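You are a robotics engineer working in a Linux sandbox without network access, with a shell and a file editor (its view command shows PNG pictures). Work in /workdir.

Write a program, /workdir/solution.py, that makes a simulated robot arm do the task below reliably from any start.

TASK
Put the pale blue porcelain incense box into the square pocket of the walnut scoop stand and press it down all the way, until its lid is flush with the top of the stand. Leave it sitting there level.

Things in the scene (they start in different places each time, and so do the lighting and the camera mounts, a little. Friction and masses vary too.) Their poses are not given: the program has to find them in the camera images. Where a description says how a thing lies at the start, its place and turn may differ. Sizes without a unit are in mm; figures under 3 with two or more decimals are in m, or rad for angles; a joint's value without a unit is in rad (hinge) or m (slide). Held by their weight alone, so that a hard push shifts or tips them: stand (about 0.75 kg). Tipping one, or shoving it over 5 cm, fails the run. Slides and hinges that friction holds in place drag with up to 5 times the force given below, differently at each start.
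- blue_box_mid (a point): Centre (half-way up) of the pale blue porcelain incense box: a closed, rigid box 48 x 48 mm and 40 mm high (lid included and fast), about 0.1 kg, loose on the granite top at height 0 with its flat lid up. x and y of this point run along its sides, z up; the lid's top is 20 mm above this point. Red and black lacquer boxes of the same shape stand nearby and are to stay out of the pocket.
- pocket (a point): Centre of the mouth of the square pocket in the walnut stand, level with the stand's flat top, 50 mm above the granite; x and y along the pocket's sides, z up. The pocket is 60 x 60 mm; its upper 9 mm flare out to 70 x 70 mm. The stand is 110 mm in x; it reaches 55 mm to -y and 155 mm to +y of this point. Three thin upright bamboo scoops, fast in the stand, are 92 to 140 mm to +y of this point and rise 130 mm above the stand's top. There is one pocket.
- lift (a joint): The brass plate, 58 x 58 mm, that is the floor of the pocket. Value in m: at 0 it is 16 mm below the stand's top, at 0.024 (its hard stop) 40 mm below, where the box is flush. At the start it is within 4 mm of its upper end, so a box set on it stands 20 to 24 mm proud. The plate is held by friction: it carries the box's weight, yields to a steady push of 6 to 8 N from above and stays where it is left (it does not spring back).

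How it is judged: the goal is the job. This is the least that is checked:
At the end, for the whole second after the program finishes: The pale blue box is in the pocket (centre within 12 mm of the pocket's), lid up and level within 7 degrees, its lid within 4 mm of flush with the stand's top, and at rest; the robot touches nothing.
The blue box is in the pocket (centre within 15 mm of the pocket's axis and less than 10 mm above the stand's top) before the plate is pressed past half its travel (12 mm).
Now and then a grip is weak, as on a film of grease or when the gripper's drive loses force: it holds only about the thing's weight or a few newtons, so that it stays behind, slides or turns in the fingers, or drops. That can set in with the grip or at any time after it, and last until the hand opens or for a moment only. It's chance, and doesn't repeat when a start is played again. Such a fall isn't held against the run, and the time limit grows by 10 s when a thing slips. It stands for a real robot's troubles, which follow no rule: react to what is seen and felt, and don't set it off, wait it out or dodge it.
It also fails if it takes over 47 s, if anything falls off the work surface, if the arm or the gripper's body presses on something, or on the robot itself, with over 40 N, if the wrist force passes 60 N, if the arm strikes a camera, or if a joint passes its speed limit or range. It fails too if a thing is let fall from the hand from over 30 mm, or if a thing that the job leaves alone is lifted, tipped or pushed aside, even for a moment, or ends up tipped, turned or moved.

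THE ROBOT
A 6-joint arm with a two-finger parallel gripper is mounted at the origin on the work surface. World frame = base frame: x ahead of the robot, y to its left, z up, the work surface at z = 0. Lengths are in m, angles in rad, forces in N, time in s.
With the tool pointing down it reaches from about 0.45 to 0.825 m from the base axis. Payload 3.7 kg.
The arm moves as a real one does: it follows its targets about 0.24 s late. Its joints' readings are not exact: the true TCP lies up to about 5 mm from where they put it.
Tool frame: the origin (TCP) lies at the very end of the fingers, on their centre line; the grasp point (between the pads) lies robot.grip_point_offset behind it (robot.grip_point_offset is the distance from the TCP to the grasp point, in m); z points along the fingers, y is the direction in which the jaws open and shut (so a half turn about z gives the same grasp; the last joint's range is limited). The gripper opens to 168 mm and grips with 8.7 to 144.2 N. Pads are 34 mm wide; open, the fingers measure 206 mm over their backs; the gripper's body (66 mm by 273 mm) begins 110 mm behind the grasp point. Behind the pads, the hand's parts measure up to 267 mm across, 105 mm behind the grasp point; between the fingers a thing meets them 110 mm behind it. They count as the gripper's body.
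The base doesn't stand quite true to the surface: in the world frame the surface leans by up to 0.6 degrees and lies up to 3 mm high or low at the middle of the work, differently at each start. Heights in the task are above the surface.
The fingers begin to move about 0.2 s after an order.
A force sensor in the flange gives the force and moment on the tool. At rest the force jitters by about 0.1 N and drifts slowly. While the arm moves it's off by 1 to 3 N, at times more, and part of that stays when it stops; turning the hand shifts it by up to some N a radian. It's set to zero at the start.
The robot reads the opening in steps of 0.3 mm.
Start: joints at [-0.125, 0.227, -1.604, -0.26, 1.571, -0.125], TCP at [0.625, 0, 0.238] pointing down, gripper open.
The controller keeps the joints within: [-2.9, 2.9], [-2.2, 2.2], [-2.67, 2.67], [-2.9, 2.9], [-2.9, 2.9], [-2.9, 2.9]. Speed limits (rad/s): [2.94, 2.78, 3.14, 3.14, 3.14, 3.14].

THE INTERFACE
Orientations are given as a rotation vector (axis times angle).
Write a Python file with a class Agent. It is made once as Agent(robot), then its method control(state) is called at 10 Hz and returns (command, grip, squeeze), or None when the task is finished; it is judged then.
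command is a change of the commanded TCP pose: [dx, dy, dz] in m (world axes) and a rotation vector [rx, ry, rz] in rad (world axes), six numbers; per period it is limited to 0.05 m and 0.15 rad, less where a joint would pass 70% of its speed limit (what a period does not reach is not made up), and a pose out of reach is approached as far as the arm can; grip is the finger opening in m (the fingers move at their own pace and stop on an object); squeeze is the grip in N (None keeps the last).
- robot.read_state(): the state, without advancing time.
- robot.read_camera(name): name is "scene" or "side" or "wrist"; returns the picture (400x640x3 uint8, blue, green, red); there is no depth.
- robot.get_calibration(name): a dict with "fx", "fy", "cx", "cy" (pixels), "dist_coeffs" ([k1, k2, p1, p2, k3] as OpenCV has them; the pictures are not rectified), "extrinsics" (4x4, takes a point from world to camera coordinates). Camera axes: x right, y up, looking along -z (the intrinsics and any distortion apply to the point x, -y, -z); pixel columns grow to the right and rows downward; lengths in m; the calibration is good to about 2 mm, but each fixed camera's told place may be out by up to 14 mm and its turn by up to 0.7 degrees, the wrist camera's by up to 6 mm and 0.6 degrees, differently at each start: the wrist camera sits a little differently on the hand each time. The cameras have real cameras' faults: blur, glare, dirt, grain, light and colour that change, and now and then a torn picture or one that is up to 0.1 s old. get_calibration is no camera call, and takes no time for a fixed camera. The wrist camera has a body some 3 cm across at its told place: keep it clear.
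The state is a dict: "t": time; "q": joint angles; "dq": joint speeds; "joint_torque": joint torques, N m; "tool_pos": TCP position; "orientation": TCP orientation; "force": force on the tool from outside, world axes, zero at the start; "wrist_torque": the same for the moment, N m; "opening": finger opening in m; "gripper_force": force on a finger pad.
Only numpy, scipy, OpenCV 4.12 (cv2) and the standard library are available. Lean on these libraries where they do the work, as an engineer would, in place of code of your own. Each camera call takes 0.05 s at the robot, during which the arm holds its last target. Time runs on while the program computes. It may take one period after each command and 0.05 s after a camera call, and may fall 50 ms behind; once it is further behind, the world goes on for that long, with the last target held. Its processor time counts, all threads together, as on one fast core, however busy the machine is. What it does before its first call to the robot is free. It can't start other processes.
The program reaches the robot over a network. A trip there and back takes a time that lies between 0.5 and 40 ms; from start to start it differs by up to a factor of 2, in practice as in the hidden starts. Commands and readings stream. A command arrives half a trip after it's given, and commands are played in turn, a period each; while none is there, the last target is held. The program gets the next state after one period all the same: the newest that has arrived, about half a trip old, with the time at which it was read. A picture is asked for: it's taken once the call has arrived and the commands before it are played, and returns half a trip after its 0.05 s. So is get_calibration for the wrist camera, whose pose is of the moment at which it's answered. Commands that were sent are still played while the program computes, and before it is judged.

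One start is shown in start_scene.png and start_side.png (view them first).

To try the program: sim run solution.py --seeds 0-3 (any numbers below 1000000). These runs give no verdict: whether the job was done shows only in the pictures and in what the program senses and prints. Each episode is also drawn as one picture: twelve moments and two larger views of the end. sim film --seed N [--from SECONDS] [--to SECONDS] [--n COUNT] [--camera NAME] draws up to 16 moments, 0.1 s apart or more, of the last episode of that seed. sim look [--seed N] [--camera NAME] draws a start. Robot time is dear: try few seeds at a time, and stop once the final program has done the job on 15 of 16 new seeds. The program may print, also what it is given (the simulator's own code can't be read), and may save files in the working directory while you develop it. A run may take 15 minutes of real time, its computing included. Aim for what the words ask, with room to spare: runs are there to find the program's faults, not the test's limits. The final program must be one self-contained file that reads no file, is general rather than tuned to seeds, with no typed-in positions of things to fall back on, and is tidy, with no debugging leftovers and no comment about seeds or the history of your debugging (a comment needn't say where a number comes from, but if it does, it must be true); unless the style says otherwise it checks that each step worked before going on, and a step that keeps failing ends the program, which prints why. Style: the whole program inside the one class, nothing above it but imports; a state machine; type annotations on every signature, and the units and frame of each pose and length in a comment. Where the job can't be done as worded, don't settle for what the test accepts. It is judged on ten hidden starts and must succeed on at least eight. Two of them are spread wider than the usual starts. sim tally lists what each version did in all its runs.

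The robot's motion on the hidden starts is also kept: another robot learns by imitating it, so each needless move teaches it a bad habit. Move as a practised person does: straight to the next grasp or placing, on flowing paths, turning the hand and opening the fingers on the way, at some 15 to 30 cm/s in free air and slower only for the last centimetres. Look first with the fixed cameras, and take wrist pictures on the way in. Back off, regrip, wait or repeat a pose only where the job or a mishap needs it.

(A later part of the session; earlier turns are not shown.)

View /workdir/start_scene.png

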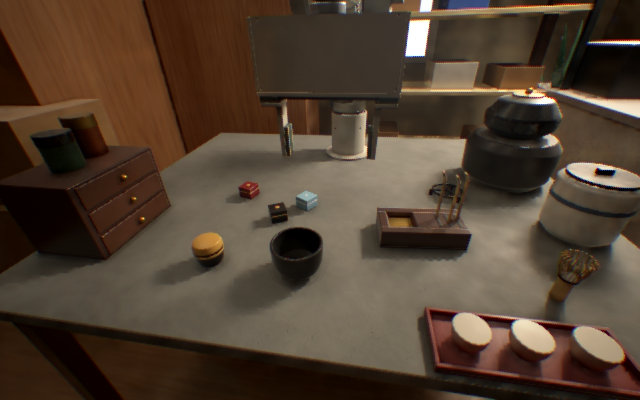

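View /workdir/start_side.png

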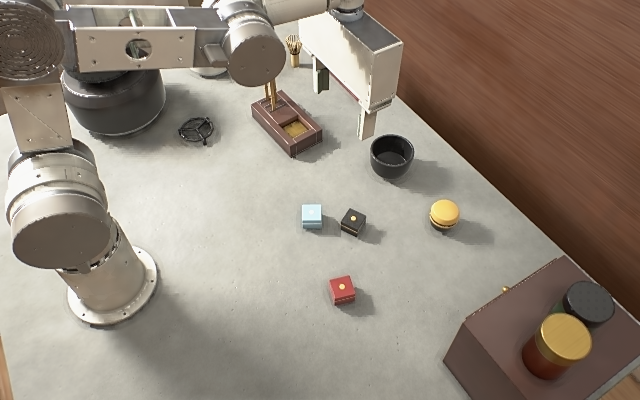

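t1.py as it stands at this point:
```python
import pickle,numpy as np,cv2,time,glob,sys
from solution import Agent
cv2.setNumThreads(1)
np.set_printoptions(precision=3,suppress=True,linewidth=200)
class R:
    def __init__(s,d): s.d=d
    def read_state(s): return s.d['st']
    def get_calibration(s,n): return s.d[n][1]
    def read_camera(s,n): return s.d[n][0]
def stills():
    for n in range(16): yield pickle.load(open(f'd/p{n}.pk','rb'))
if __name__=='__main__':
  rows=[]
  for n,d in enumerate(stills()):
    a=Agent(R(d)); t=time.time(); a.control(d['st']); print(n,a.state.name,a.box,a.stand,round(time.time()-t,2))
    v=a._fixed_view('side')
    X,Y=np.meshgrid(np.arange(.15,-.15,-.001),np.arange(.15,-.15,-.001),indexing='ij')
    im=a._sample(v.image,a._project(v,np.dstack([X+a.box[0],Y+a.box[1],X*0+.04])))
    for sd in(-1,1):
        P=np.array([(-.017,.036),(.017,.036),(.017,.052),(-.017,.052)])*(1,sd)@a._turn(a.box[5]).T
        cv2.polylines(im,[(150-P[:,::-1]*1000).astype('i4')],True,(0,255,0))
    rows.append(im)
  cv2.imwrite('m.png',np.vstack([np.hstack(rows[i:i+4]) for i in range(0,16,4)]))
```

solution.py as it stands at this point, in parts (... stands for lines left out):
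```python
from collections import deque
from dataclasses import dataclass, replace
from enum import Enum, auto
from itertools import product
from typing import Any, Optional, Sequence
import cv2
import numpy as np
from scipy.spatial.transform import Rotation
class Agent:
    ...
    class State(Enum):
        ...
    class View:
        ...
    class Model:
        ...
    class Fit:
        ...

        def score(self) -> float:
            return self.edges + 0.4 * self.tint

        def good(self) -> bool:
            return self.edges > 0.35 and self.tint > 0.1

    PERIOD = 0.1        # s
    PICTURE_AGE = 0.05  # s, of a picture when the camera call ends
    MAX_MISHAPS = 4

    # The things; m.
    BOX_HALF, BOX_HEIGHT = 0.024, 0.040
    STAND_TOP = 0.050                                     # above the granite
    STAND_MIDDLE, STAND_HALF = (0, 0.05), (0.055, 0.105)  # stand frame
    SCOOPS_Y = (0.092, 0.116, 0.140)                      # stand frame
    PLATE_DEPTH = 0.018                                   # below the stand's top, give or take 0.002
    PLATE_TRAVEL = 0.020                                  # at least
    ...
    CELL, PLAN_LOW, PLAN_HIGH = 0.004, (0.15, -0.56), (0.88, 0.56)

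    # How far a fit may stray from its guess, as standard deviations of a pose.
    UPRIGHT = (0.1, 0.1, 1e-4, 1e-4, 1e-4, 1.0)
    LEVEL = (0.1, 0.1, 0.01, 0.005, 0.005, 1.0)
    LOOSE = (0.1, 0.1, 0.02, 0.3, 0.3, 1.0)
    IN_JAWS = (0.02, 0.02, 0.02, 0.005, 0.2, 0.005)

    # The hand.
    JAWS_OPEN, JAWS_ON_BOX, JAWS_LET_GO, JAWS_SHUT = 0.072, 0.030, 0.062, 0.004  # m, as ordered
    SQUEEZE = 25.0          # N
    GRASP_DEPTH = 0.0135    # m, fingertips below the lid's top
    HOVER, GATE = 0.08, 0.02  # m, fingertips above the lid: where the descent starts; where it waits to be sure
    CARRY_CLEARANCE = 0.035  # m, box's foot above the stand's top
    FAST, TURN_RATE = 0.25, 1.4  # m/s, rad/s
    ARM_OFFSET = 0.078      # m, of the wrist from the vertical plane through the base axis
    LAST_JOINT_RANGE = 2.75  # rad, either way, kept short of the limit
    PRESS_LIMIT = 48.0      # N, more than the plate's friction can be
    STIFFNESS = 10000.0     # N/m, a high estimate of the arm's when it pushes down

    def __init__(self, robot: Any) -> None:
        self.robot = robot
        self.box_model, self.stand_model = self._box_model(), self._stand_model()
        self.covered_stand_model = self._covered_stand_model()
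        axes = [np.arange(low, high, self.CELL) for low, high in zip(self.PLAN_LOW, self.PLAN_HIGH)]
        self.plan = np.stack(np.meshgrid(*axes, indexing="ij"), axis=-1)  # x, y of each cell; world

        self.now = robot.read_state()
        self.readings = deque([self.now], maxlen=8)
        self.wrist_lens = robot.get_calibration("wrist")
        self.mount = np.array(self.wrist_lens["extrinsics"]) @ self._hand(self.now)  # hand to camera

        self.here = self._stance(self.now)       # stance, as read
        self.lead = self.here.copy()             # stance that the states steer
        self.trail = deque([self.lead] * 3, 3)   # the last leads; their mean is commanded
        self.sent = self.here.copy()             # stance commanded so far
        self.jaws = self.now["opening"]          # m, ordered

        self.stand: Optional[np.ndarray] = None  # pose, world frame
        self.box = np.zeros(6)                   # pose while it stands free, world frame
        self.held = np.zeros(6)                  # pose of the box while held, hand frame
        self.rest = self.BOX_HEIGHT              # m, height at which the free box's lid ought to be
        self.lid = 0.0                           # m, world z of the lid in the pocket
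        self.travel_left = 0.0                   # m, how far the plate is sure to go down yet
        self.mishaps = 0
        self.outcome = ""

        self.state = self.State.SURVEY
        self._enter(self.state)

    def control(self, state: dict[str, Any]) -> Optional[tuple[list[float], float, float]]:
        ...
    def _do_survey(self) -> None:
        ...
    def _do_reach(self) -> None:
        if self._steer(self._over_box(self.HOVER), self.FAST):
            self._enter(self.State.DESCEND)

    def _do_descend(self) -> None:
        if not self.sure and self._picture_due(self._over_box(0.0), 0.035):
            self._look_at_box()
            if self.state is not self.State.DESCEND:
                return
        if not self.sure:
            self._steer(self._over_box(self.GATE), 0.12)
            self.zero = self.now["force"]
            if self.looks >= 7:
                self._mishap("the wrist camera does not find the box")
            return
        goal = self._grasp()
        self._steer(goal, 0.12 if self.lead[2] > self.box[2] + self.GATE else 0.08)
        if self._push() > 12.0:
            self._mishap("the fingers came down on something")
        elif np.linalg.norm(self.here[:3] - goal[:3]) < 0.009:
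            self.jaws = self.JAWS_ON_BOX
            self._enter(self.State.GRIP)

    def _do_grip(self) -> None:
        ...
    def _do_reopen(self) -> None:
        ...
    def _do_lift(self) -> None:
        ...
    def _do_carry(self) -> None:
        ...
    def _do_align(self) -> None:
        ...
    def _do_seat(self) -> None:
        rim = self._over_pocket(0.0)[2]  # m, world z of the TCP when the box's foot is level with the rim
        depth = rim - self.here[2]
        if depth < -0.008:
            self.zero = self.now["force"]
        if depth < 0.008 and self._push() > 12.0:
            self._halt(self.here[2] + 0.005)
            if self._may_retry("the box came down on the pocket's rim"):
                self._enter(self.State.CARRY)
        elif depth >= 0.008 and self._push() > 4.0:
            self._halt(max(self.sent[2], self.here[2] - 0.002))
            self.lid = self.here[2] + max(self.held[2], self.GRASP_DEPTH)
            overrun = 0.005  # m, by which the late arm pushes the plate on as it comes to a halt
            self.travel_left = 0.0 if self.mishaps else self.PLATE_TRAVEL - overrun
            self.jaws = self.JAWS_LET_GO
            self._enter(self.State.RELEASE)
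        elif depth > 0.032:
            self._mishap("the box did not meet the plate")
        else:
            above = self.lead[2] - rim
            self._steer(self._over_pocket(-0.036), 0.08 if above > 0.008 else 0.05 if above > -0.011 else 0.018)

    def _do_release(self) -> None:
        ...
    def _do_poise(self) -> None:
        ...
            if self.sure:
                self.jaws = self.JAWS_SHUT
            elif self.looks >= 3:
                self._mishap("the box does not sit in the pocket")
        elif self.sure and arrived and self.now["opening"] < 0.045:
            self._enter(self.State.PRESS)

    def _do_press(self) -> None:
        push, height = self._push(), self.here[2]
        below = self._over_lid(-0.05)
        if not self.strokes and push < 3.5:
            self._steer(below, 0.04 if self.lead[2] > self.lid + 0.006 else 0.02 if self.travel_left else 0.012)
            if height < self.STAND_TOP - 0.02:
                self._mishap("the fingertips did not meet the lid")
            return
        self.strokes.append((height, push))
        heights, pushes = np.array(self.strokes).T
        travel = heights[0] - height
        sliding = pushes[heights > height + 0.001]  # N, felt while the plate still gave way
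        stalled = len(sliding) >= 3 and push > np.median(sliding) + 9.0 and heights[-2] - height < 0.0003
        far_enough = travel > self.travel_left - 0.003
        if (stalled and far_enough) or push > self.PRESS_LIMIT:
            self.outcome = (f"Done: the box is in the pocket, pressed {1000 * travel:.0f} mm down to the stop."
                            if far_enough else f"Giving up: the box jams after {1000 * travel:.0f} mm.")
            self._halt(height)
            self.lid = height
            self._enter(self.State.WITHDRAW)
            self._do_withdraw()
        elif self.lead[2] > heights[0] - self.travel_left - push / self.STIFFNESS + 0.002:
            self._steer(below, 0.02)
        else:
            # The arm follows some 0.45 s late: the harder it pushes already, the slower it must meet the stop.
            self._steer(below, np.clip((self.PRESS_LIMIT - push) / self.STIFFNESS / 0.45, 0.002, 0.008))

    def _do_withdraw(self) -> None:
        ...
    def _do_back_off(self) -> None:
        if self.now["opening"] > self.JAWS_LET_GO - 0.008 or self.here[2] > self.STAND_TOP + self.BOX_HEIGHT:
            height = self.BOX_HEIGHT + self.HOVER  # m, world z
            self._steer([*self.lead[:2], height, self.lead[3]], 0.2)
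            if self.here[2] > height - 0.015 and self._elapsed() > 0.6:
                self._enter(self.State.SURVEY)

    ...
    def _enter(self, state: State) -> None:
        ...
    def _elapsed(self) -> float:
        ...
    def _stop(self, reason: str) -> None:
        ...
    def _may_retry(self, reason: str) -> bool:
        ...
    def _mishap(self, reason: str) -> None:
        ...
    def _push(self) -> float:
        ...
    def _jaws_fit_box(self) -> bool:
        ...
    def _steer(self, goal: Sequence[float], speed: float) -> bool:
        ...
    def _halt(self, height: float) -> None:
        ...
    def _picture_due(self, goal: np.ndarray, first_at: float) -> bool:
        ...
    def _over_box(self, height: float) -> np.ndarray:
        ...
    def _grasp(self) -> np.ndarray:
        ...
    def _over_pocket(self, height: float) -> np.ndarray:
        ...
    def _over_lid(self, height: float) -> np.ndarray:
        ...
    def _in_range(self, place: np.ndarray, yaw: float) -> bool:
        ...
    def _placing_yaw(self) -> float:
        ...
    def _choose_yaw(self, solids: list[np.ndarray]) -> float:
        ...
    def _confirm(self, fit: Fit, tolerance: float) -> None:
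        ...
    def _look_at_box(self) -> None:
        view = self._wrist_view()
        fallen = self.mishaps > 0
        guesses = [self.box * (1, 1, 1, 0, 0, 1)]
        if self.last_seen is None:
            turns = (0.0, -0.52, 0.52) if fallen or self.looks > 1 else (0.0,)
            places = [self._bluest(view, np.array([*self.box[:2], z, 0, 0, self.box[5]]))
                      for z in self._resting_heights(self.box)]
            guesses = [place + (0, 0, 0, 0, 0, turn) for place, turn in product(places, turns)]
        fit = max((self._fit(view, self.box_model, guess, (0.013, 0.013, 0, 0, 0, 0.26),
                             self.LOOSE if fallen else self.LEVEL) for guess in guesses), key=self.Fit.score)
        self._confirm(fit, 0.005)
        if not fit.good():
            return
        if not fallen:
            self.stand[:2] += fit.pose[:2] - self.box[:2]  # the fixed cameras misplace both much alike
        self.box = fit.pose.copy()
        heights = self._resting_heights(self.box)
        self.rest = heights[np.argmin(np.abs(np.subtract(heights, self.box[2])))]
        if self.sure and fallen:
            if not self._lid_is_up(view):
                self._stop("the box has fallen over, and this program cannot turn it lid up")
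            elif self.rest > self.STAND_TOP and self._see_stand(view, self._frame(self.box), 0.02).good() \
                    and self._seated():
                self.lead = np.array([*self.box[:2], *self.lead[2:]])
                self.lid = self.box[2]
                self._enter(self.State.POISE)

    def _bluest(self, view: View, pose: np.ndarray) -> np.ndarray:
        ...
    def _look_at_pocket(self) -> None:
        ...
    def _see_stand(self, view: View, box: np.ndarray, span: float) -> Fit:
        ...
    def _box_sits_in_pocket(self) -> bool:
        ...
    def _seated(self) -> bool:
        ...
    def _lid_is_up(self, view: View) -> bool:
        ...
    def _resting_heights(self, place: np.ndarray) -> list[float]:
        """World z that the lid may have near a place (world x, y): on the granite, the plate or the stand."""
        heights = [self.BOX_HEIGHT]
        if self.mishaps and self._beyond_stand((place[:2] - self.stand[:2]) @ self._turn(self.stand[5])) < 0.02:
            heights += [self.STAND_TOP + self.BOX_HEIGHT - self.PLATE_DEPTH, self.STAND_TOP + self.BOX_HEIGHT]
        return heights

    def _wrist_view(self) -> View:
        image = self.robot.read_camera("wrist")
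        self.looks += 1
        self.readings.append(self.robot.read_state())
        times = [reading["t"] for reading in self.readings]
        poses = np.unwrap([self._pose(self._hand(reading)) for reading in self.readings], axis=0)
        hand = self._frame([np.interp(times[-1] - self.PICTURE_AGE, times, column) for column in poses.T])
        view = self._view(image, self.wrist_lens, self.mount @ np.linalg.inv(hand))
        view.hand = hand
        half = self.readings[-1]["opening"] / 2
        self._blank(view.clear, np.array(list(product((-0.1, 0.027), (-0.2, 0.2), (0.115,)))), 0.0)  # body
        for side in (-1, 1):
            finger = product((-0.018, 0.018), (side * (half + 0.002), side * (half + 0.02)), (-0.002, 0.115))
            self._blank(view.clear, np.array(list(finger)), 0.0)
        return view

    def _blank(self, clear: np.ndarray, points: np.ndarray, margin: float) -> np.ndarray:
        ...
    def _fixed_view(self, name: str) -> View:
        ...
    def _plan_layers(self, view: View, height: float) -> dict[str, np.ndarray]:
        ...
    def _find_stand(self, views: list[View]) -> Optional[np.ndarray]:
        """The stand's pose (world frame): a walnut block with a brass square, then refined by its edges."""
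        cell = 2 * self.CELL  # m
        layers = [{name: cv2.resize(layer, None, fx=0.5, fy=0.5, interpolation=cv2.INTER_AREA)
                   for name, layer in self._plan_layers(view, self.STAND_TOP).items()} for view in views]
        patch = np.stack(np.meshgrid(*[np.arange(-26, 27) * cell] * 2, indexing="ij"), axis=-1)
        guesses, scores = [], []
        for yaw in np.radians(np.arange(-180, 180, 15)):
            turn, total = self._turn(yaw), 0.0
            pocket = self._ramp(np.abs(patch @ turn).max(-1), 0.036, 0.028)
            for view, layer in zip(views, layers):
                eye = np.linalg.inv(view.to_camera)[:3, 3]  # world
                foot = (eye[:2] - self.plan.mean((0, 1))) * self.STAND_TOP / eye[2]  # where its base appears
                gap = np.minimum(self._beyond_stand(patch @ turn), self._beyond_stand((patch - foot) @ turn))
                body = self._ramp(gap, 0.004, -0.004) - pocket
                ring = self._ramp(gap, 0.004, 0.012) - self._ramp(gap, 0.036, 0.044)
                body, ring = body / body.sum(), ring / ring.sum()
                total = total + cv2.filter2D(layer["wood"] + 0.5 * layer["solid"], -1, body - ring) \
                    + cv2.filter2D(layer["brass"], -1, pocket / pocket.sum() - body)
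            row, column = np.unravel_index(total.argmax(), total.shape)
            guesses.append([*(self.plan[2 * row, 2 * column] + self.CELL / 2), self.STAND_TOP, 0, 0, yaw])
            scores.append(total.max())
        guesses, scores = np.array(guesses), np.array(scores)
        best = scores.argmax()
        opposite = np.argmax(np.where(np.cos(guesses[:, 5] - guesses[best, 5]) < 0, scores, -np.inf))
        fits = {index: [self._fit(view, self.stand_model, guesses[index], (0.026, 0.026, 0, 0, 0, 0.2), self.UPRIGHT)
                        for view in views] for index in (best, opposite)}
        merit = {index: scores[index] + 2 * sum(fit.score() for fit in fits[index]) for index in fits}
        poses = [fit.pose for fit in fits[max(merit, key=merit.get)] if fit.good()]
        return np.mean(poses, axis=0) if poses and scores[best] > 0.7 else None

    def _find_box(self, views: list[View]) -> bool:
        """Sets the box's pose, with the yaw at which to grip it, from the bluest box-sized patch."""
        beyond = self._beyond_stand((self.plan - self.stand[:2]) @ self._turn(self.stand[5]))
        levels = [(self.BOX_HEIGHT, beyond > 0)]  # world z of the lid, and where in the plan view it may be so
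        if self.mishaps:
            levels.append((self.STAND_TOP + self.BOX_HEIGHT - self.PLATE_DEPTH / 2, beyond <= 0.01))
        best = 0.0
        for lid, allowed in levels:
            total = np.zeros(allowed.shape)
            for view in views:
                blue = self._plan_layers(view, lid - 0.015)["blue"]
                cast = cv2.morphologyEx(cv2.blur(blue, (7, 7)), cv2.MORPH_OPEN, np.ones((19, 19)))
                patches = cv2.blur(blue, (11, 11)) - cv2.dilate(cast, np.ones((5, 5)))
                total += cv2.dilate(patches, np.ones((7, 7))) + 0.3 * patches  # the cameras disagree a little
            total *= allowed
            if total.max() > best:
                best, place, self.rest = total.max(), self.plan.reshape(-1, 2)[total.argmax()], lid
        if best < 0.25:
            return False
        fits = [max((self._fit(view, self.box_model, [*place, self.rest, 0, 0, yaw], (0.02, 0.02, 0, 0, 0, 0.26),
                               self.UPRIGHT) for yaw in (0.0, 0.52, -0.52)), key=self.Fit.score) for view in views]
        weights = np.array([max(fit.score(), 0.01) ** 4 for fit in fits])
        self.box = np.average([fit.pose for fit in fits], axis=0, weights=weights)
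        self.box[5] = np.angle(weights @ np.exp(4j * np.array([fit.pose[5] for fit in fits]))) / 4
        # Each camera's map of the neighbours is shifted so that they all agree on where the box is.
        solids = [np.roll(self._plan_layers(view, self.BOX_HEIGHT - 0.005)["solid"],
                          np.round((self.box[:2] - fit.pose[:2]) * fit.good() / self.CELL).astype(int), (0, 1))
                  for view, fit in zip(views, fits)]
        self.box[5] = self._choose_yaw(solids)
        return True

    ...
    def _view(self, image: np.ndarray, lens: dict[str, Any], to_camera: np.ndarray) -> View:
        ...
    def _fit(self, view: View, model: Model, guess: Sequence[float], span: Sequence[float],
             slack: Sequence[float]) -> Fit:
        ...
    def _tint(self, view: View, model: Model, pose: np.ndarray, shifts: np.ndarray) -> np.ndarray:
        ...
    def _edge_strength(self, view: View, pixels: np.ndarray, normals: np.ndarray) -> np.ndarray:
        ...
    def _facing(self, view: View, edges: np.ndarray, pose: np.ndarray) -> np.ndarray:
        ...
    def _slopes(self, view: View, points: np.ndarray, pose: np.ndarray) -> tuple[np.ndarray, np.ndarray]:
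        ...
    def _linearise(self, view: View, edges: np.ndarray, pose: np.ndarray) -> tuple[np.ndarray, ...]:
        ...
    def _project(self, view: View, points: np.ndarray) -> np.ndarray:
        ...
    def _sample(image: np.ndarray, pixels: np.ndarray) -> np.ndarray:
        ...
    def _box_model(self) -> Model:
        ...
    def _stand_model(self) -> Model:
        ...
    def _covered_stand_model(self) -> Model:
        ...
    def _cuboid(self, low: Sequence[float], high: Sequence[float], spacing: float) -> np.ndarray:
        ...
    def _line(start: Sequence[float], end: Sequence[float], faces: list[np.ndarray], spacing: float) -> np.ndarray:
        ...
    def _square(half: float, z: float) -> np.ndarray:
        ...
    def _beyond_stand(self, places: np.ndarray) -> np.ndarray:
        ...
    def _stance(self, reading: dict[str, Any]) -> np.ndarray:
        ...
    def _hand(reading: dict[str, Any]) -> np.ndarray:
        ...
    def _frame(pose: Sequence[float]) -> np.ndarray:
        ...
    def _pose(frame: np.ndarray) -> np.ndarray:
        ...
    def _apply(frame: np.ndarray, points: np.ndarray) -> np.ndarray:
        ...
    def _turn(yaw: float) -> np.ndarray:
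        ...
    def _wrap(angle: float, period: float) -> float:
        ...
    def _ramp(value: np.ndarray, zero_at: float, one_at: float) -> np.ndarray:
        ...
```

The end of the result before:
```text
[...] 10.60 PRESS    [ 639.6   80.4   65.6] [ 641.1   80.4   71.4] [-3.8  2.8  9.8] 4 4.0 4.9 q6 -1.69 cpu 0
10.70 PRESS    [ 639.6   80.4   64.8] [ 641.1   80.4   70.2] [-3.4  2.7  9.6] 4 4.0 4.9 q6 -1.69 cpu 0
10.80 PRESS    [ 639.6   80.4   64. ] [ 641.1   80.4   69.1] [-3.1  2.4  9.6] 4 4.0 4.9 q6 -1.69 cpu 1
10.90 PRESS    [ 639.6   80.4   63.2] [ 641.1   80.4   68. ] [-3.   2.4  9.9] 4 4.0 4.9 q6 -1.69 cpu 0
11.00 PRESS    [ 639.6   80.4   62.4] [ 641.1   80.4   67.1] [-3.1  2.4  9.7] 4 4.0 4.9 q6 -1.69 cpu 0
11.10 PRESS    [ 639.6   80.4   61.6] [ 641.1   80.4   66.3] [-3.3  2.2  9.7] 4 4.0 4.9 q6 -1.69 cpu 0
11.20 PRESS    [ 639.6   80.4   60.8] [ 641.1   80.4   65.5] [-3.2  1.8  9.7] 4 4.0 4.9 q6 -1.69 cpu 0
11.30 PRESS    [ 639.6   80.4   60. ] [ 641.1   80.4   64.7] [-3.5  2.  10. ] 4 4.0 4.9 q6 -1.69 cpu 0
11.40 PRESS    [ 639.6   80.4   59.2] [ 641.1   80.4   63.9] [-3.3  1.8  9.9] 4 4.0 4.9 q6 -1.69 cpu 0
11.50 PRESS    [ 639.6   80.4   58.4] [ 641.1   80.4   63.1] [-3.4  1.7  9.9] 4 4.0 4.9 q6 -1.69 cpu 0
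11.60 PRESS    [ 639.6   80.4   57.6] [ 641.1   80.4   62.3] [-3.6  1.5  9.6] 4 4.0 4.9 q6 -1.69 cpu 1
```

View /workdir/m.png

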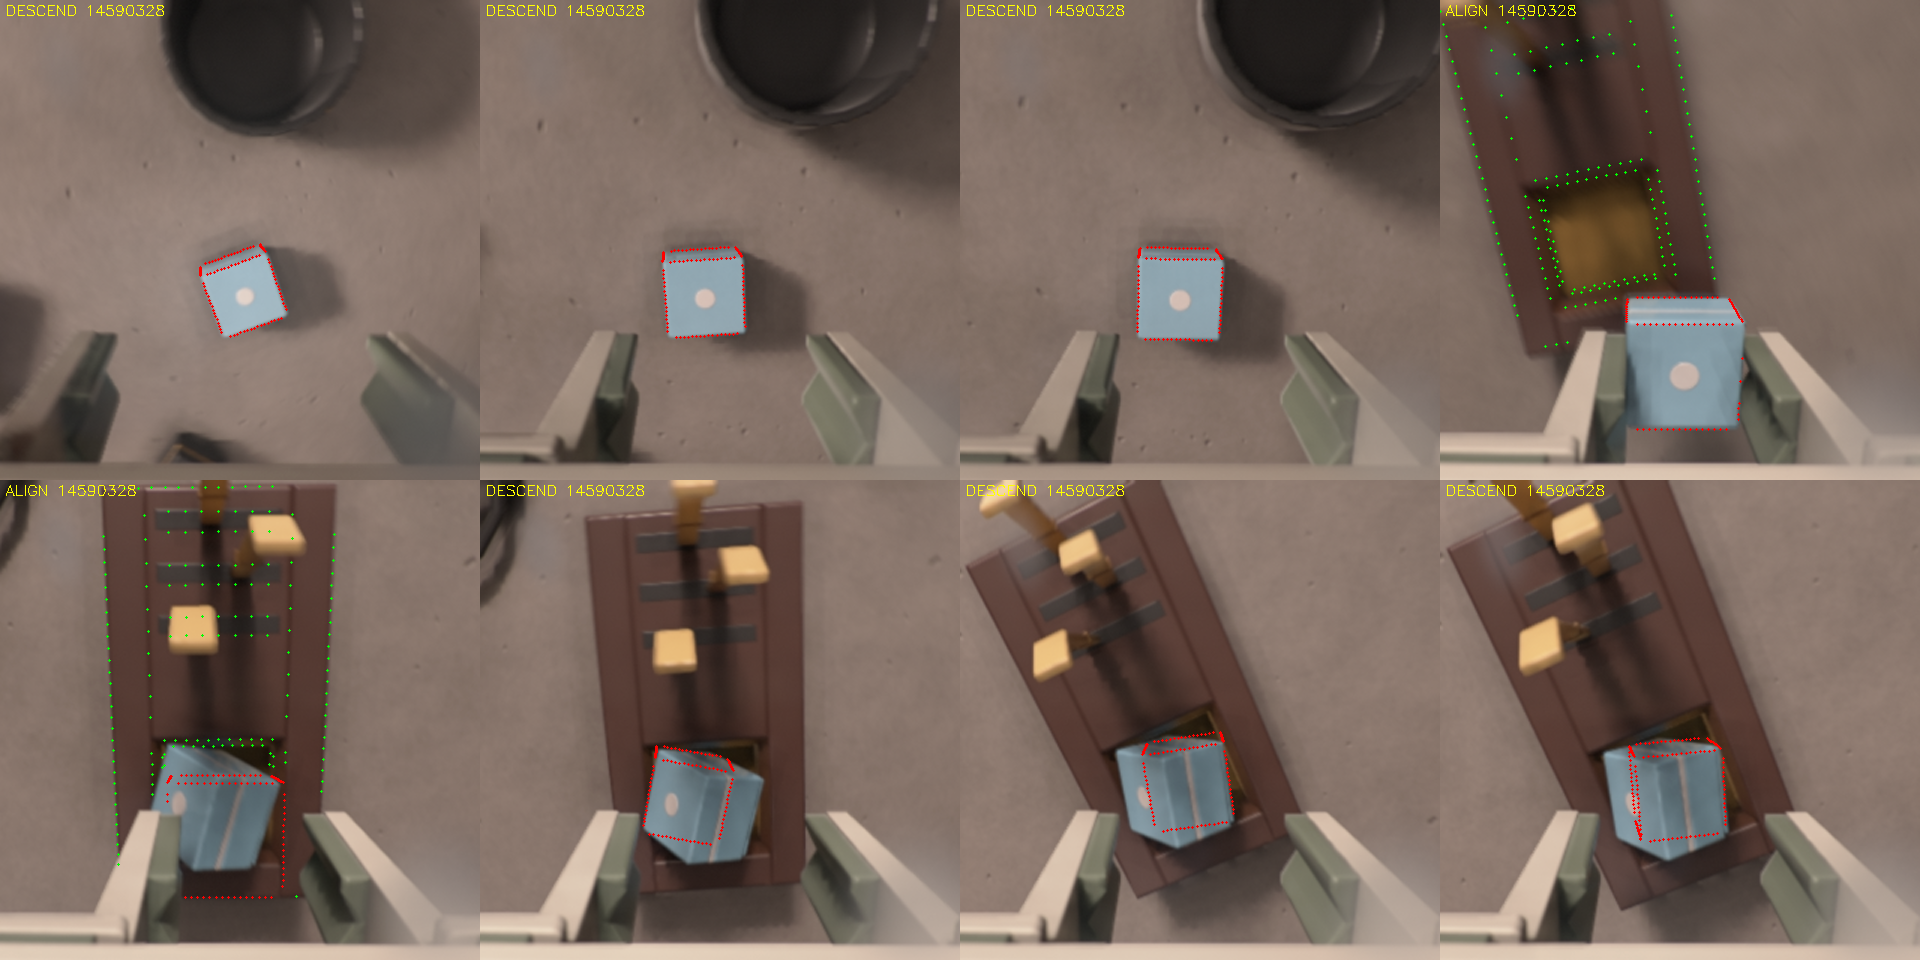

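```bash
cd /workdir; python3 - <<'E'
s=open('solution.py').read()
def rep(a,b):
    global s
    assert s.count(a)==1,(s.count(a),a)
    s=s.replace(a,b)
def between(a,b,new):
    global s
    i=s.index(a); j=s.index(b,i); s=s[:i]+new+s[j:]
rep("PICTURE_AGE = 0.05  # s,","PICTURE_AGE = 0.058  # s,")
rep("    PERIOD = 0.1        # s","    PERIOD = 0.1         # s")
between("    # The hand.","    def __init__",'''    # The hand and the arm.
    JAWS_OPEN, JAWS_ON_BOX, JAWS_LET_GO, JAWS_SHUT = 0.072, 0.030, 0.062, 0.004  # m, as ordered
    SQUEEZE = 25.0           # N
    GRASP_DEPTH = 0.0135     # m, of the fingertips below the lid's top
    TRAVEL_HEIGHT = 0.12     # m, world z of the empty hand's fingertips between places
    CARRY_CLEARANCE = 0.035  # m, of the carried box's foot above the stand's top
    FAST = 0.25              # m/s
    TURN_RATE = 1.4          # rad/s
    ARM_OFFSET = 0.078       # m, of the wrist beside the upright plane in which the arm swings
    LAST_JOINT_RANGE = 2.75  # rad, either way, kept short of the limit
    OVERRUN = 0.005          # m, by which the late arm pushes the plate on while setting the box down
    PRESS_LIMIT = 48.0       # N, more than the plate's friction can be
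    STIFFNESS = 10000.0      # N/m, a high estimate of the arm's when it pushes down

''')
rep("        self.travel_left = 0.0                   # m, how far the plate is sure to go down yet\n",
    "        self.travel_left = self.PLATE_TRAVEL - self.OVERRUN  # m, that the press is sure to go\n")
rep("""            overrun = 0.005  # m, by which the late arm pushes the plate on as it comes to a halt
            self.travel_left = 0.0 if self.mishaps else self.PLATE_TRAVEL - overrun
""","")
rep("""            self.travel_left = 0.0
            self.jaws""","""            if np.linalg.norm(self.here[:2] - self.stand[:2]) < 0.08:
                self.travel_left = 0.0  # the plate may have been knocked down
            self.jaws""")
rep("""        if self._steer(self._over_box(self.HOVER), self.FAST):
""","""        if self._steer(self._over_box(max(self.TRAVEL_HEIGHT - self.box[2], 0.045)), self.FAST):
""")
rep("""            self._steer(self._over_box(self.GATE), 0.12)
""","""            self._steer(self._over_box(0.02 + max(self.rest - self.box[2], 0.0)), 0.12)
""")
rep("self.box[2] + self.GATE else","self.box[2] + 0.02 else")
rep("""            height = self.BOX_HEIGHT + self.HOVER  # m, world z
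            self._steer([*self.lead[:2], height, self.lead[3]], 0.2)
            if self.here[2] > height - 0.015""","""            self._steer([*self.lead[:2], self.TRAVEL_HEIGHT, self.lead[3]], 0.2)
            if self.here[2] > self.TRAVEL_HEIGHT - 0.015""")
rep("len(sliding) >= 3 and push > np.median(sliding) + 9.0 and","len(sliding) > 0 and push > sliding.max() + 8.0 and")
between("        heights = [self.BOX_HEIGHT]\n","    def _wrist_view",'''        beyond = self._beyond_stand((place[:2] - self.stand[:2]) @ self._turn(self.stand[5]))
        heights = [self.BOX_HEIGHT] if beyond > -0.01 or not self.mishaps else []
        if self.mishaps and beyond < 0.02:
            heights += [self.STAND_TOP + self.BOX_HEIGHT - self.PLATE_DEPTH, self.STAND_TOP + self.BOX_HEIGHT]
        return heights

''')
rep('"the box has fallen over, and this program cannot turn it lid up"','"the box has toppled, and this program cannot turn it lid up"')
open('solution.py','w').write(s)
E
cat > t4.py <<'E'
# crude offline plant (delay + lag + spring + Coulomb plate) for the press logic only
from t1 import *
d=next(stills())
for left in(.015,0.):
 for k in(6000,9000):
  for fr in(6,12,20,30,40):
   for trav in(.017,.024):
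    a=Agent(R(d));st=dict(d['st']);a.stand=np.array([.6,0,.05,0,0,0]);a.lid=.05+trav-.003;a.travel_left=left
    z=a.lid+.013;a.lead=np.array([.6,0,z,0]);a.sent=a.lead.copy();a._halt(z);a._enter(a.State.PRESS)
    lid=.05+trav;hist=[z]*14;c=z;f=z;peak=0;F=0;t=0;rng=np.random.default_rng(0)
    import io,contextlib
    with contextlib.redirect_stdout(io.StringIO()) as o:
      while 1:
        st=dict(st,t=t,tool_pos=np.array([.6,0,max(f,lid)-F*1e-5]),force=np.array([0,0,F+rng.normal()*.3]),opening=.004)
        out=a.control(st)
        if out is None:break
        for i in range(10):
            c+=out[0][2]/10;hist.append(c);f+=(hist[-15]-f)*.1;t+=.01
            lid=max(.05,min(lid,f+fr/k));F=max(0,k*(lid-f));peak=max(peak,F)
    print(left,k,fr,trav,f'peak {peak:.0f} proud {1000*(lid-.05):.1f} t {t:.1f}',o.getvalue()[:30].strip())
E
python3 t4.py
```

```text
0.015 6000 6 0.017 peak 26 proud 0.0 t 2.8 Done: the box is in the pocket
0.015 6000 6 0.024 peak 22 proud 0.0 t 3.6 Done: the box is in the pocket
0.015 6000 12 0.017 peak 28 proud 0.0 t 2.7 Done: the box is in the pocket
0.015 6000 12 0.024 peak 29 proud 0.0 t 3.6 Done: the box is in the pocket
0.015 6000 20 0.017 peak 35 proud 0.0 t 3.1 Done: the box is in the pocket
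0.015 6000 20 0.024 peak 34 proud 0.0 t 4.2 Done: the box is in the pocket
0.015 6000 30 0.017 peak 42 proud 0.0 t 3.6 Done: the box is in the pocket
0.015 6000 30 0.024 peak 43 proud 0.0 t 5.4 Done: the box is in the pocket
0.015 6000 40 0.017 peak 51 proud 0.0 t 5.8 Done: the box is in the pocket
0.015 6000 40 0.024 peak 51 proud 0.0 t 9.3 Done: the box is in the pocket
0.015 9000 6 0.017 peak 28 proud 0.0 t 2.5 Done: the box is in the pocket
0.015 9000 6 0.024 peak 30 proud 0.0 t 3.4 Done: the box is in the pocket
0.015 9000 12 0.017 peak 35 proud 0.0 t 2.6 Done: the box is in the pocket
0.015 9000 12 0.024 peak 36 proud 0.0 t 3.5 Done: the box is in the pocket
0.015 9000 20 0.017 peak 37 proud 0.0 t 2.8 Done: the box is in the pocket
0.015 9000 20 0.024 peak 41 proud 0.0 t 4.0 Done: the box is in the pocket
0.015 9000 30 0.017 peak 45 proud 0.0 t 3.1 Done: the box is in the pocket
0.015 9000 30 0.024 peak 44 proud 0.0 t 4.8 Done: the box is in the pocket
0.015 9000 40 0.017 peak 51 proud 0.0 t 4.4 Done: the box is in the pocket
0.015 9000 40 0.024 peak 51 proud 0.0 t 7.9 Done: the box is in the pocket
0.0 6000 6 0.017 peak 26 proud 0.0 t 3.7 Done: the box is in the pocket
0.0 6000 6 0.024 peak 22 proud 0.0 t 4.5 Done: the box is in the pocket
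0.0 6000 12 0.017 peak 30 proud 0.0 t 3.8 Done: the box is in the pocket
0.0 6000 12 0.024 peak 31 proud 0.0 t 4.7 Done: the box is in the pocket
0.0 6000 20 0.017 peak 36 proud 0.0 t 4.5 Done: the box is in the pocket
0.0 6000 20 0.024 peak 35 proud 0.0 t 5.6 Done: the box is in the pocket
0.0 6000 30 0.017 peak 42 proud 0.0 t 6.2 Done: the box is in the pocket
0.0 6000 30 0.024 peak 41 proud 0.0 t 7.9 Done: the box is in the pocket
0.0 6000 40 0.017 peak 50 proud 0.0 t 10.8 Done: the box is in the pocket
0.0 6000 40 0.024 peak 50 proud 0.0 t 14.3 Done: the box is in the pocket
0.0 9000 6 0.017 peak 31 proud 0.0 t 3.6 Done: the box is in the pocket
0.0 9000 6 0.024 peak 26 proud 0.0 t 4.4 Done: the box is in the pocket
0.0 9000 12 0.017 peak 31 proud 0.0 t 3.6 Done: the box is in the pocket
0.0 9000 12 0.024 peak 33 proud 0.0 t 4.5 Done: the box is in the pocket
0.0 9000 20 0.017 peak 36 proud 0.0 t 4.2 Done: the box is in the pocket
0.0 9000 20 0.024 peak 40 proud 0.0 t 5.4 Done: the box is in the pocket
0.0 9000 30 0.017 peak 43 proud 0.0 t 5.7 Done: the box is in the pocket
0.0 9000 30 0.024 peak 45 proud 0.0 t 7.5 Done: the box is in the pocket
0.0 9000 40 0.017 peak 50 proud 0.0 t 9.8 Done: the box is in the pocket
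0.0 9000 40 0.024 peak 52 proud 0.0 t 13.4 Done: the box is in the pocket
```

```bash
cd /workdir; python3 - <<'E'
s=open('solution.py').read()
def between(a,b,new):
    global s
    i=s.index(a); j=s.index(b,i); s=s[:i]+new+s[j:]
between("    def _do_press","        self.strokes.append",'''    def _do_press(self) -> None:
        push, height = self._push(), self.here[2]  # N; m, world z
        below = self._over_lid(-0.05)              # a stance beyond the stop
        if push < (2.0 if self.strokes else 3.0):
            self.strokes.clear()
            if height > self.lid + 0.008:
                self.zero = (self.zero + self.now["force"]) / 2
            above = self.lead[2] - self.lid  # m
            self._steer(below, 0.04 if above > 0.006 else 0.02 if above > -self.travel_left else 0.011)
            if height < self.STAND_TOP - 0.02:
                self._mishap("the fingertips did not meet the lid")
            return
''')
open('solution.py','w').write(s)
E
python3 t4.py | awk '{if($6>m)m=$6; if($8>p)p=$8; c[$11]++} END{print m,p; for(k in c)print k,c[k]}'
cat > t5.py <<'E'
from t1 import *
import solution,re
src=open('solution.py').read().replace("        if best < 0.25:\n","        far=np.linalg.norm(self.plan-place,axis=-1)>.06; print('box %.2f next %.2f'%(best,total[far].max()),end=' ')\n        if best < 0.25:\n").replace("        poses = [fit.pose for","        print('stand %.2f'%scores[best],np.array(list(merit.values())),[round(f.edges,2) for f in fits[best]],[round(f.tint,2) for f in fits[best]],end=' ')\n        poses = [fit.pose for")
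g={};exec(src,g)
for d in stills():
    a=g['Agent'](R(d));a.control(d['st']);print(a.state.name)
E
python3 t5.py
python3 - <<'E'
import pickle,numpy as np,cv2
im=np.full((600,1300,3),255,'u1')
for r,f in enumerate(['L/14492674.pk','L/14500138.pk']):
    S=pickle.load(open('/workdir/'+f,'rb'))['ctl'];t=np.array([s[0]['t'] for s in S]);p=np.array([s[0]['tool_pos'] for s in S])
    v=np.linalg.norm(np.diff(p,axis=0),axis=1)/np.diff(t)
    for y,c in((v,(0,0,255)),(p[1:,2],(255,0,0))): cv2.polylines(im,[np.c_[t[1:]*90,295+300*r-y*1000].astype('i4')],False,c,2)
cv2.imwrite('/workdir/m.png',im)
E
sed -n 100,400p solution.py; awk 'length>120' solution.py
```

View /workdir/m.png

```text
51 
Done: 40
stand 2.89 [6.29  4.579] [0.65, 0.62] [0.5, 0.58] box 1.78 next 0.89 REACH
stand 2.85 [6.304 4.301] [0.61, 0.7] [0.48, 0.55] box 1.28 next 0.79 REACH
stand 2.90 [6.441 4.986] [0.62, 0.71] [0.55, 0.56] box 1.77 next 0.71 REACH
stand 3.12 [6.438 4.492] [0.49, 0.71] [0.58, 0.59] box 1.85 next 0.60 REACH
stand 2.97 [6.468 4.989] [0.64, 0.67] [0.49, 0.6] box 1.89 next 0.87 REACH
stand 2.25 [5.573 4.211] [0.62, 0.68] [0.59, 0.32] box 1.26 next 0.77 REACH
stand 2.47 [6.023 3.986] [0.62, 0.72] [0.55, 0.56] box 1.72 next 0.70 REACH
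stand 2.58 [6.167 4.251] [0.71, 0.67] [0.49, 0.55] box 1.52 next 0.88 REACH
stand 2.04 [5.319 3.181] [0.49, 0.71] [0.58, 0.54] box 0.91 next 0.51 REACH
stand 2.04 [5.293 3.528] [0.64, 0.66] [0.58, 0.22] box 1.84 next 1.04 REACH
stand 2.66 [6.318 3.596] [0.72, 0.68] [0.53, 0.56] box 1.92 next 0.75 REACH
stand 1.93 [4.928 3.483] [0.57, 0.61] [0.53, 0.27] box 1.34 next 1.07 REACH
stand 2.05 [5.103 3.325] [0.51, 0.61] [0.47, 0.54] box 1.80 next 0.87 REACH
stand 2.60 [6.096 4.44 ] [0.64, 0.69] [0.52, 0.53] box 1.58 next 0.59 REACH
stand 2.07 [5.047 3.643] [0.63, 0.56] [0.59, 0.18] box 1.56 next 0.92 REACH
stand 2.33 [5.556 3.339] [0.6, 0.62] [0.52, 0.46] box 1.46 next 0.86 REACH
    TURN_RATE = 1.4          # rad/s
    ARM_OFFSET = 0.078       # m, of the wrist beside the upright plane in which the arm swings
    LAST_JOINT_RANGE = 2.75  # rad, either way, kept short of the limit
    OVERRUN = 0.005          # m, by which the late arm pushes the plate on while setting the box down
    PRESS_LIMIT = 48.0       # N, more than the plate's friction can be
    STIFFNESS = 10000.0      # N/m, a high estimate of the arm's when it pushes down

    def __init__(self, robot: Any) -> None:
        self.robot = robot
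        self.box_model, self.stand_model = self._box_model(), self._stand_model()
        self.covered_stand_model = self._covered_stand_model()
        axes = [np.arange(low, high, self.CELL) for low, high in zip(self.PLAN_LOW, self.PLAN_HIGH)]
        self.plan = np.stack(np.meshgrid(*axes, indexing="ij"), axis=-1)  # x, y of each cell; world

        self.now = robot.read_state()
        self.readings = deque([self.now], maxlen=8)
        self.wrist_lens = robot.get_calibration("wrist")
        self.mount = np.array(self.wrist_lens["extrinsics"]) @ self._hand(self.now)  # hand to camera

        self.here = self._stance(self.now)       # stance, as read
        self.lead = self.here.copy()             # stance that the states steer
        self.trail = deque([self.lead] * 3, 3)   # the last leads; their mean is commanded
        self.sent = self.here.copy()             # stance commanded so far
        self.jaws = self.now["opening"]          # m, ordered

        self.stand: Optional[np.ndarray] = None  # pose, world frame
        self.box = np.zeros(6)                   # pose while it stands free, world frame
        self.held = np.zeros(6)                  # pose of the box while held, hand frame
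        self.rest = self.BOX_HEIGHT              # m, height at which the free box's lid ought to be
        self.lid = 0.0                           # m, world z of the lid in the pocket
        self.travel_left = self.PLATE_TRAVEL - self.OVERRUN  # m, that the press is sure to go
        self.mishaps = 0
        self.outcome = ""

        self.state = self.State.SURVEY
        self._enter(self.state)

    def control(self, state: dict[str, Any]) -> Optional[tuple[list[float], float, float]]:
        self.now, self.here = state, self._stance(state)
        self.readings.append(state)
        if self._elapsed() > 15.0:
            self._stop(f"{self.state.name} does not come to an end")
        elif self.state in (self.State.LIFT, self.State.CARRY, self.State.ALIGN, self.State.SEAT) \
                and state["opening"] < 2 * self.BOX_HALF - 0.004:
            self._mishap("the box slipped out of the fingers")
        if self.state is not self.State.DONE:
            getattr(self, f"_do_{self.state.name.lower()}")()
        if self.state is self.State.DONE:
            return None
        self.trail.append(self.lead)
        target = np.mean(self.trail, axis=0)
        step, self.sent = target - self.sent, target
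        return [*step[:3], 0.0, 0.0, step[3]], self.jaws, self.SQUEEZE

    # ---------------------------------------------------------------- states

    def _do_survey(self) -> None:
        views = [self._fixed_view(name) for name in ("scene", "side")]
        self.looks += 1
        if self.stand is None:
            self.stand = self._find_stand(views)
        if self.stand is not None and self._find_box(views):
            self.jaws = self.JAWS_OPEN
            self._enter(self.State.REACH)
            self._do_reach()
        elif self.looks >= 4:
            self._stop(f"the fixed cameras do not show the {'stand' if self.stand is None else 'blue box'}")

    def _do_reach(self) -> None:
        if self._steer(self._over_box(max(self.TRAVEL_HEIGHT - self.box[2], 0.045)), self.FAST):
            self._enter(self.State.DESCEND)

    def _do_descend(self) -> None:
        if not self.sure and self._picture_due(self._over_box(0.0), 0.035):
            self._look_at_box()
            if self.state is not self.State.DESCEND:
                return
        if not self.sure:
            self._steer(self._over_box(0.02 + max(self.rest - self.box[2], 0.0)), 0.12)
            self.zero = self.now["force"]
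            if self.looks >= 7:
                self._mishap("the wrist camera does not find the box")
            return
        goal = self._grasp()
        self._steer(goal, 0.12 if self.lead[2] > self.box[2] + 0.02 else 0.08)
        if self._push() > 12.0:
            self._mishap("the fingers came down on something")
        elif np.linalg.norm(self.here[:3] - goal[:3]) < 0.009:
            self.jaws = self.JAWS_ON_BOX
            self._enter(self.State.GRIP)

    def _do_grip(self) -> None:
        self._steer(self._grasp(), 0.08)
        if self._jaws_fit_box() and self.now["gripper_force"] > 0.5 * self.SQUEEZE:
            self.held = self._pose(np.linalg.inv(self._hand(self.now)) @ self._frame(self.box))
            self.held[[1, 3, 5]] = 0.0  # the jaws centre the box and square it up
            self._enter(self.State.LIFT)
            self._do_lift()
        elif self._elapsed() > 1.1:
            if not self._jaws_fit_box():
                self._mishap("the fingers did not close on the box's sides")
            elif self._may_retry("the grip is weak"):
                self.jaws = self.JAWS_OPEN
                self._enter(self.State.REOPEN)

    def _do_reopen(self) -> None:
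        if self.now["opening"] > self.JAWS_LET_GO:
            self.jaws = self.JAWS_ON_BOX
            self._enter(self.State.GRIP)

    def _do_lift(self) -> None:
        height = max(self._over_pocket(self.CARRY_CLEARANCE)[2], self.box[2] + 0.015)  # m, world z
        if self._steer([*self.lead[:2], height, self.lead[3]], 0.2):
            self._enter(self.State.CARRY)

    def _do_carry(self) -> None:
        goal = self._over_pocket(self.CARRY_CLEARANCE)
        if self._steer(goal, self.FAST):
            self._enter(self.State.ALIGN)

    def _do_align(self) -> None:
        if self._picture_due(self._over_pocket(0.0), 0.075):
            self._look_at_pocket()
        self._steer(self._over_pocket(0.012), 0.08)
        if self.sure:
            self._enter(self.State.SEAT)
        elif self.looks >= 6 and self._may_retry("the wrist camera does not show the held box over the pocket"):
            self._enter(self.State.SEAT)  # by feel, from the best estimate so far

    def _do_seat(self) -> None:
        rim = self._over_pocket(0.0)[2]  # m, world z of the TCP when the box's foot is level with the rim
        depth = rim - self.here[2]
        if depth < -0.008:
            self.zero = self.now["force"]
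        if depth < 0.008 and self._push() > 12.0:
            self._halt(self.here[2] + 0.005)
            if self._may_retry("the box came down on the pocket's rim"):
                self._enter(self.State.CARRY)
        elif depth >= 0.008 and self._push() > 4.0:
            self._halt(max(self.sent[2], self.here[2] - 0.002))
            self.lid = self.here[2] + max(self.held[2], self.GRASP_DEPTH)
            self.jaws = self.JAWS_LET_GO
            self._enter(self.State.RELEASE)
        elif depth > 0.032:
            self._mishap("the box did not meet the plate")
        else:
            above = self.lead[2] - rim
            self._steer(self._over_pocket(-0.036), 0.08 if above > 0.008 else 0.05 if above > -0.011 else 0.018)

    def _do_release(self) -> None:
        if self.now["opening"] > 2 * self.BOX_HALF + 0.002:
            self._enter(self.State.POISE)
            self._do_poise()

    def _do_poise(self) -> None:
        arrived = self._steer(self._over_lid(0.013), 0.12)
        if not self.sure and self.here[2] > self.lid + 0.003:
            self.sure = self._box_sits_in_pocket()
            if self.sure:
                self.jaws = self.JAWS_SHUT
            elif self.looks >= 3:
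                self._mishap("the box does not sit in the pocket")
        elif self.sure and arrived and self.now["opening"] < 0.045:
            self._enter(self.State.PRESS)

    def _do_press(self) -> None:
        push, height = self._push(), self.here[2]  # N; m, world z
        below = self._over_lid(-0.05)              # a stance beyond the stop
        if push < (2.0 if self.strokes else 3.0):
            self.strokes.clear()
            if height > self.lid + 0.008:
                self.zero = (self.zero + self.now["force"]) / 2
            above = self.lead[2] - self.lid  # m
            self._steer(below, 0.04 if above > 0.006 else 0.02 if above > -self.travel_left else 0.011)
            if height < self.STAND_TOP - 0.02:
                self._mishap("the fingertips did not meet the lid")
            return
        self.strokes.append((height, push))
        heights, pushes = np.array(self.strokes).T
        travel = heights[0] - height
        sliding = pushes[heights > height + 0.001]  # N, felt while the plate still gave way
        stalled = len(sliding) > 0 and push > sliding.max() + 8.0 and heights[-2] - height < 0.0003
        far_enough = travel > self.travel_left - 0.003
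        if (stalled and far_enough) or push > self.PRESS_LIMIT:
            self.outcome = (f"Done: the box is in the pocket, pressed {1000 * travel:.0f} mm down to the stop."
                            if far_enough else f"Giving up: the box jams after {1000 * travel:.0f} mm.")
            self._halt(height)
            self.lid = height
            self._enter(self.State.WITHDRAW)
            self._do_withdraw()
        elif self.lead[2] > heights[0] - self.travel_left - push / self.STIFFNESS + 0.002:
            self._steer(below, 0.02)
        else:
            # The arm follows some 0.45 s late: the harder it pushes already, the slower it must meet the stop.
            self._steer(below, np.clip((self.PRESS_LIMIT - push) / self.STIFFNESS / 0.45, 0.002, 0.008))

    def _do_withdraw(self) -> None:
        self._steer(self._over_lid(0.05), 0.15)
        if self.here[2] > self.lid + 0.04:
            print(self.outcome)
            self._enter(self.State.DONE)

    def _do_back_off(self) -> None:
        if self.now["opening"] > self.JAWS_LET_GO - 0.008 or self.here[2] > self.STAND_TOP + self.BOX_HEIGHT:
            self._steer([*self.lead[:2], self.TRAVEL_HEIGHT, self.lead[3]], 0.2)
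            if self.here[2] > self.TRAVEL_HEIGHT - 0.015 and self._elapsed() > 0.6:
                self._enter(self.State.SURVEY)

    # ---------------------------------------------------------------- bookkeeping and motion

    def _enter(self, state: State) -> None:
        self.state, self.since = state, self.now["t"]
        self.zero = self.now["force"]                # N, world axes: what the sensor reads without contact
        self.looks, self.sure = 0, False             # pictures taken in this state; whether they suffice
        self.last_seen: Optional[np.ndarray] = None  # pose in the previous picture, world frame
        self.strokes: list[tuple[float, float]] = []  # (world z of the TCP, push) since touching the lid

    def _elapsed(self) -> float:
        return self.now["t"] - self.since

    def _stop(self, reason: str) -> None:
        print(f"Giving up: {reason}.")
        self._enter(self.State.DONE)

    def _may_retry(self, reason: str) -> bool:
        self.mishaps += 1
        if self.mishaps > self.MAX_MISHAPS:
            self._stop(f"{reason}, after {self.MAX_MISHAPS} earlier mishaps")
            return False
        print(f"{self.now['t']:.1f} s: {reason}; trying again.")
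        return True

    def _mishap(self, reason: str) -> None:
        if self._may_retry(reason):
            self.lead = self.sent.copy()
            self._halt(max(self.sent[2], self.here[2]))
            if np.linalg.norm(self.here[:2] - self.stand[:2]) < 0.08:
                self.travel_left = 0.0  # the plate may have been knocked down
            self.jaws = self.JAWS_OPEN
            self._enter(self.State.BACK_OFF)

    def _push(self) -> float:
        """The upward force of a contact on the tool; N."""
        return float(self.now["force"][2] - self.zero[2])

    def _jaws_fit_box(self) -> bool:
        return abs(self.now["opening"] - 2 * self.BOX_HALF) < 0.004

    def _steer(self, goal: Sequence[float], speed: float) -> bool:
        """Moves the lead straight towards a stance for one period at speed (m/s); True on arrival."""
        way = np.array(goal) - self.lead
        periods = max(np.linalg.norm(way[:3]) / speed, abs(way[3]) / self.TURN_RATE) / self.PERIOD
        self.lead = self.lead + way / max(periods, 1.0)
        return periods <= 1.0

    def _halt(self, height: float) -> None:
        """Ends a vertical move at once, at this world z."""
        self.lead = np.array([*self.lead[:2], height, self.lead[3]])
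        self.trail.extend([self.lead] * self.trail.maxlen)

    def _picture_due(self, goal: np.ndarray, first_at: float) -> bool:
        """One picture on the way in, first_at (m) from the goal stance; the others once above it."""
        distance, turn = np.linalg.norm(self.here[:2] - goal[:2]), abs(self._wrap(self.here[3] - goal[3], 2 * np.pi))
        return distance < first_at and turn < 0.5 if self.looks == 0 else distance < 0.016 and turn < 0.2

    def _over_box(self, height: float) -> np.ndarray:
        """The stance with the fingertips this high (m) above the lid of the free box."""
        return np.array([*self.box[:2], self.box[2] + height, self.box[5]])

    def _grasp(self) -> np.ndarray:
        """The stance for gripping; the lid's height as seen is drawn towards what it ought to be."""
        goal = self._over_box(np.clip(0.35 * (self.rest - self.box[2]), -0.003, 0.003) - self.GRASP_DEPTH)
        if self.rest > self.STAND_TOP:
            goal[2] = max(goal[2], self.stand[2] + 0.005)
        return goal

    def _over_pocket(self, height: float) -> np.ndarray:
        """The stance that puts the held box's foot on the pocket's axis, this high (m) above the rim."""
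        yaw = self._placing_yaw() - self.held[5]
        sole = self._apply(self._frame((0, 0, 0, 0, 0, yaw)) @ self._frame(self.held),
                          self._square(self.BOX_HALF, -self.BOX_HEIGHT))  # from the TCP, world axes
        foot = np.array([*sole[:, :2].mean(0), sole[:, 2].min()])
        return np.array([*(self.stand[:3] - foot + (0, 0, height)), yaw])

    def _over_lid(self, height: float) -> np.ndarray:
        """The stance with the fingertips this high (m) above the lid of the box in the pocket."""
        return np.array([*self.lead[:2], self.lid + height, self.lead[3]])

    def _in_range(self, place: np.ndarray, yaw: float) -> bool:
        """Whether the last joint allows this yaw of the hand above a place (world x, y)."""
        base = np.arctan2(place[1], place[0]) - np.arcsin(self.ARM_OFFSET / np.hypot(*place[:2]))
        return abs(base - yaw) < self.LAST_JOINT_RANGE

    def _placing_yaw(self) -> float:
        """Jaws across the stand, so the gripper's body clears the scoops; if it can, camera leading."""
        yaw = self._wrap(self.stand[5] + np.pi / 2, 2 * np.pi)
        return yaw if self._in_range(self.stand, yaw) else yaw - np.copysign(np.pi, yaw)

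    def _choose_yaw(self, solids: list[np.ndarray]) -> float:
        """The way to grip the box with most room for the fingers and least turning.
```

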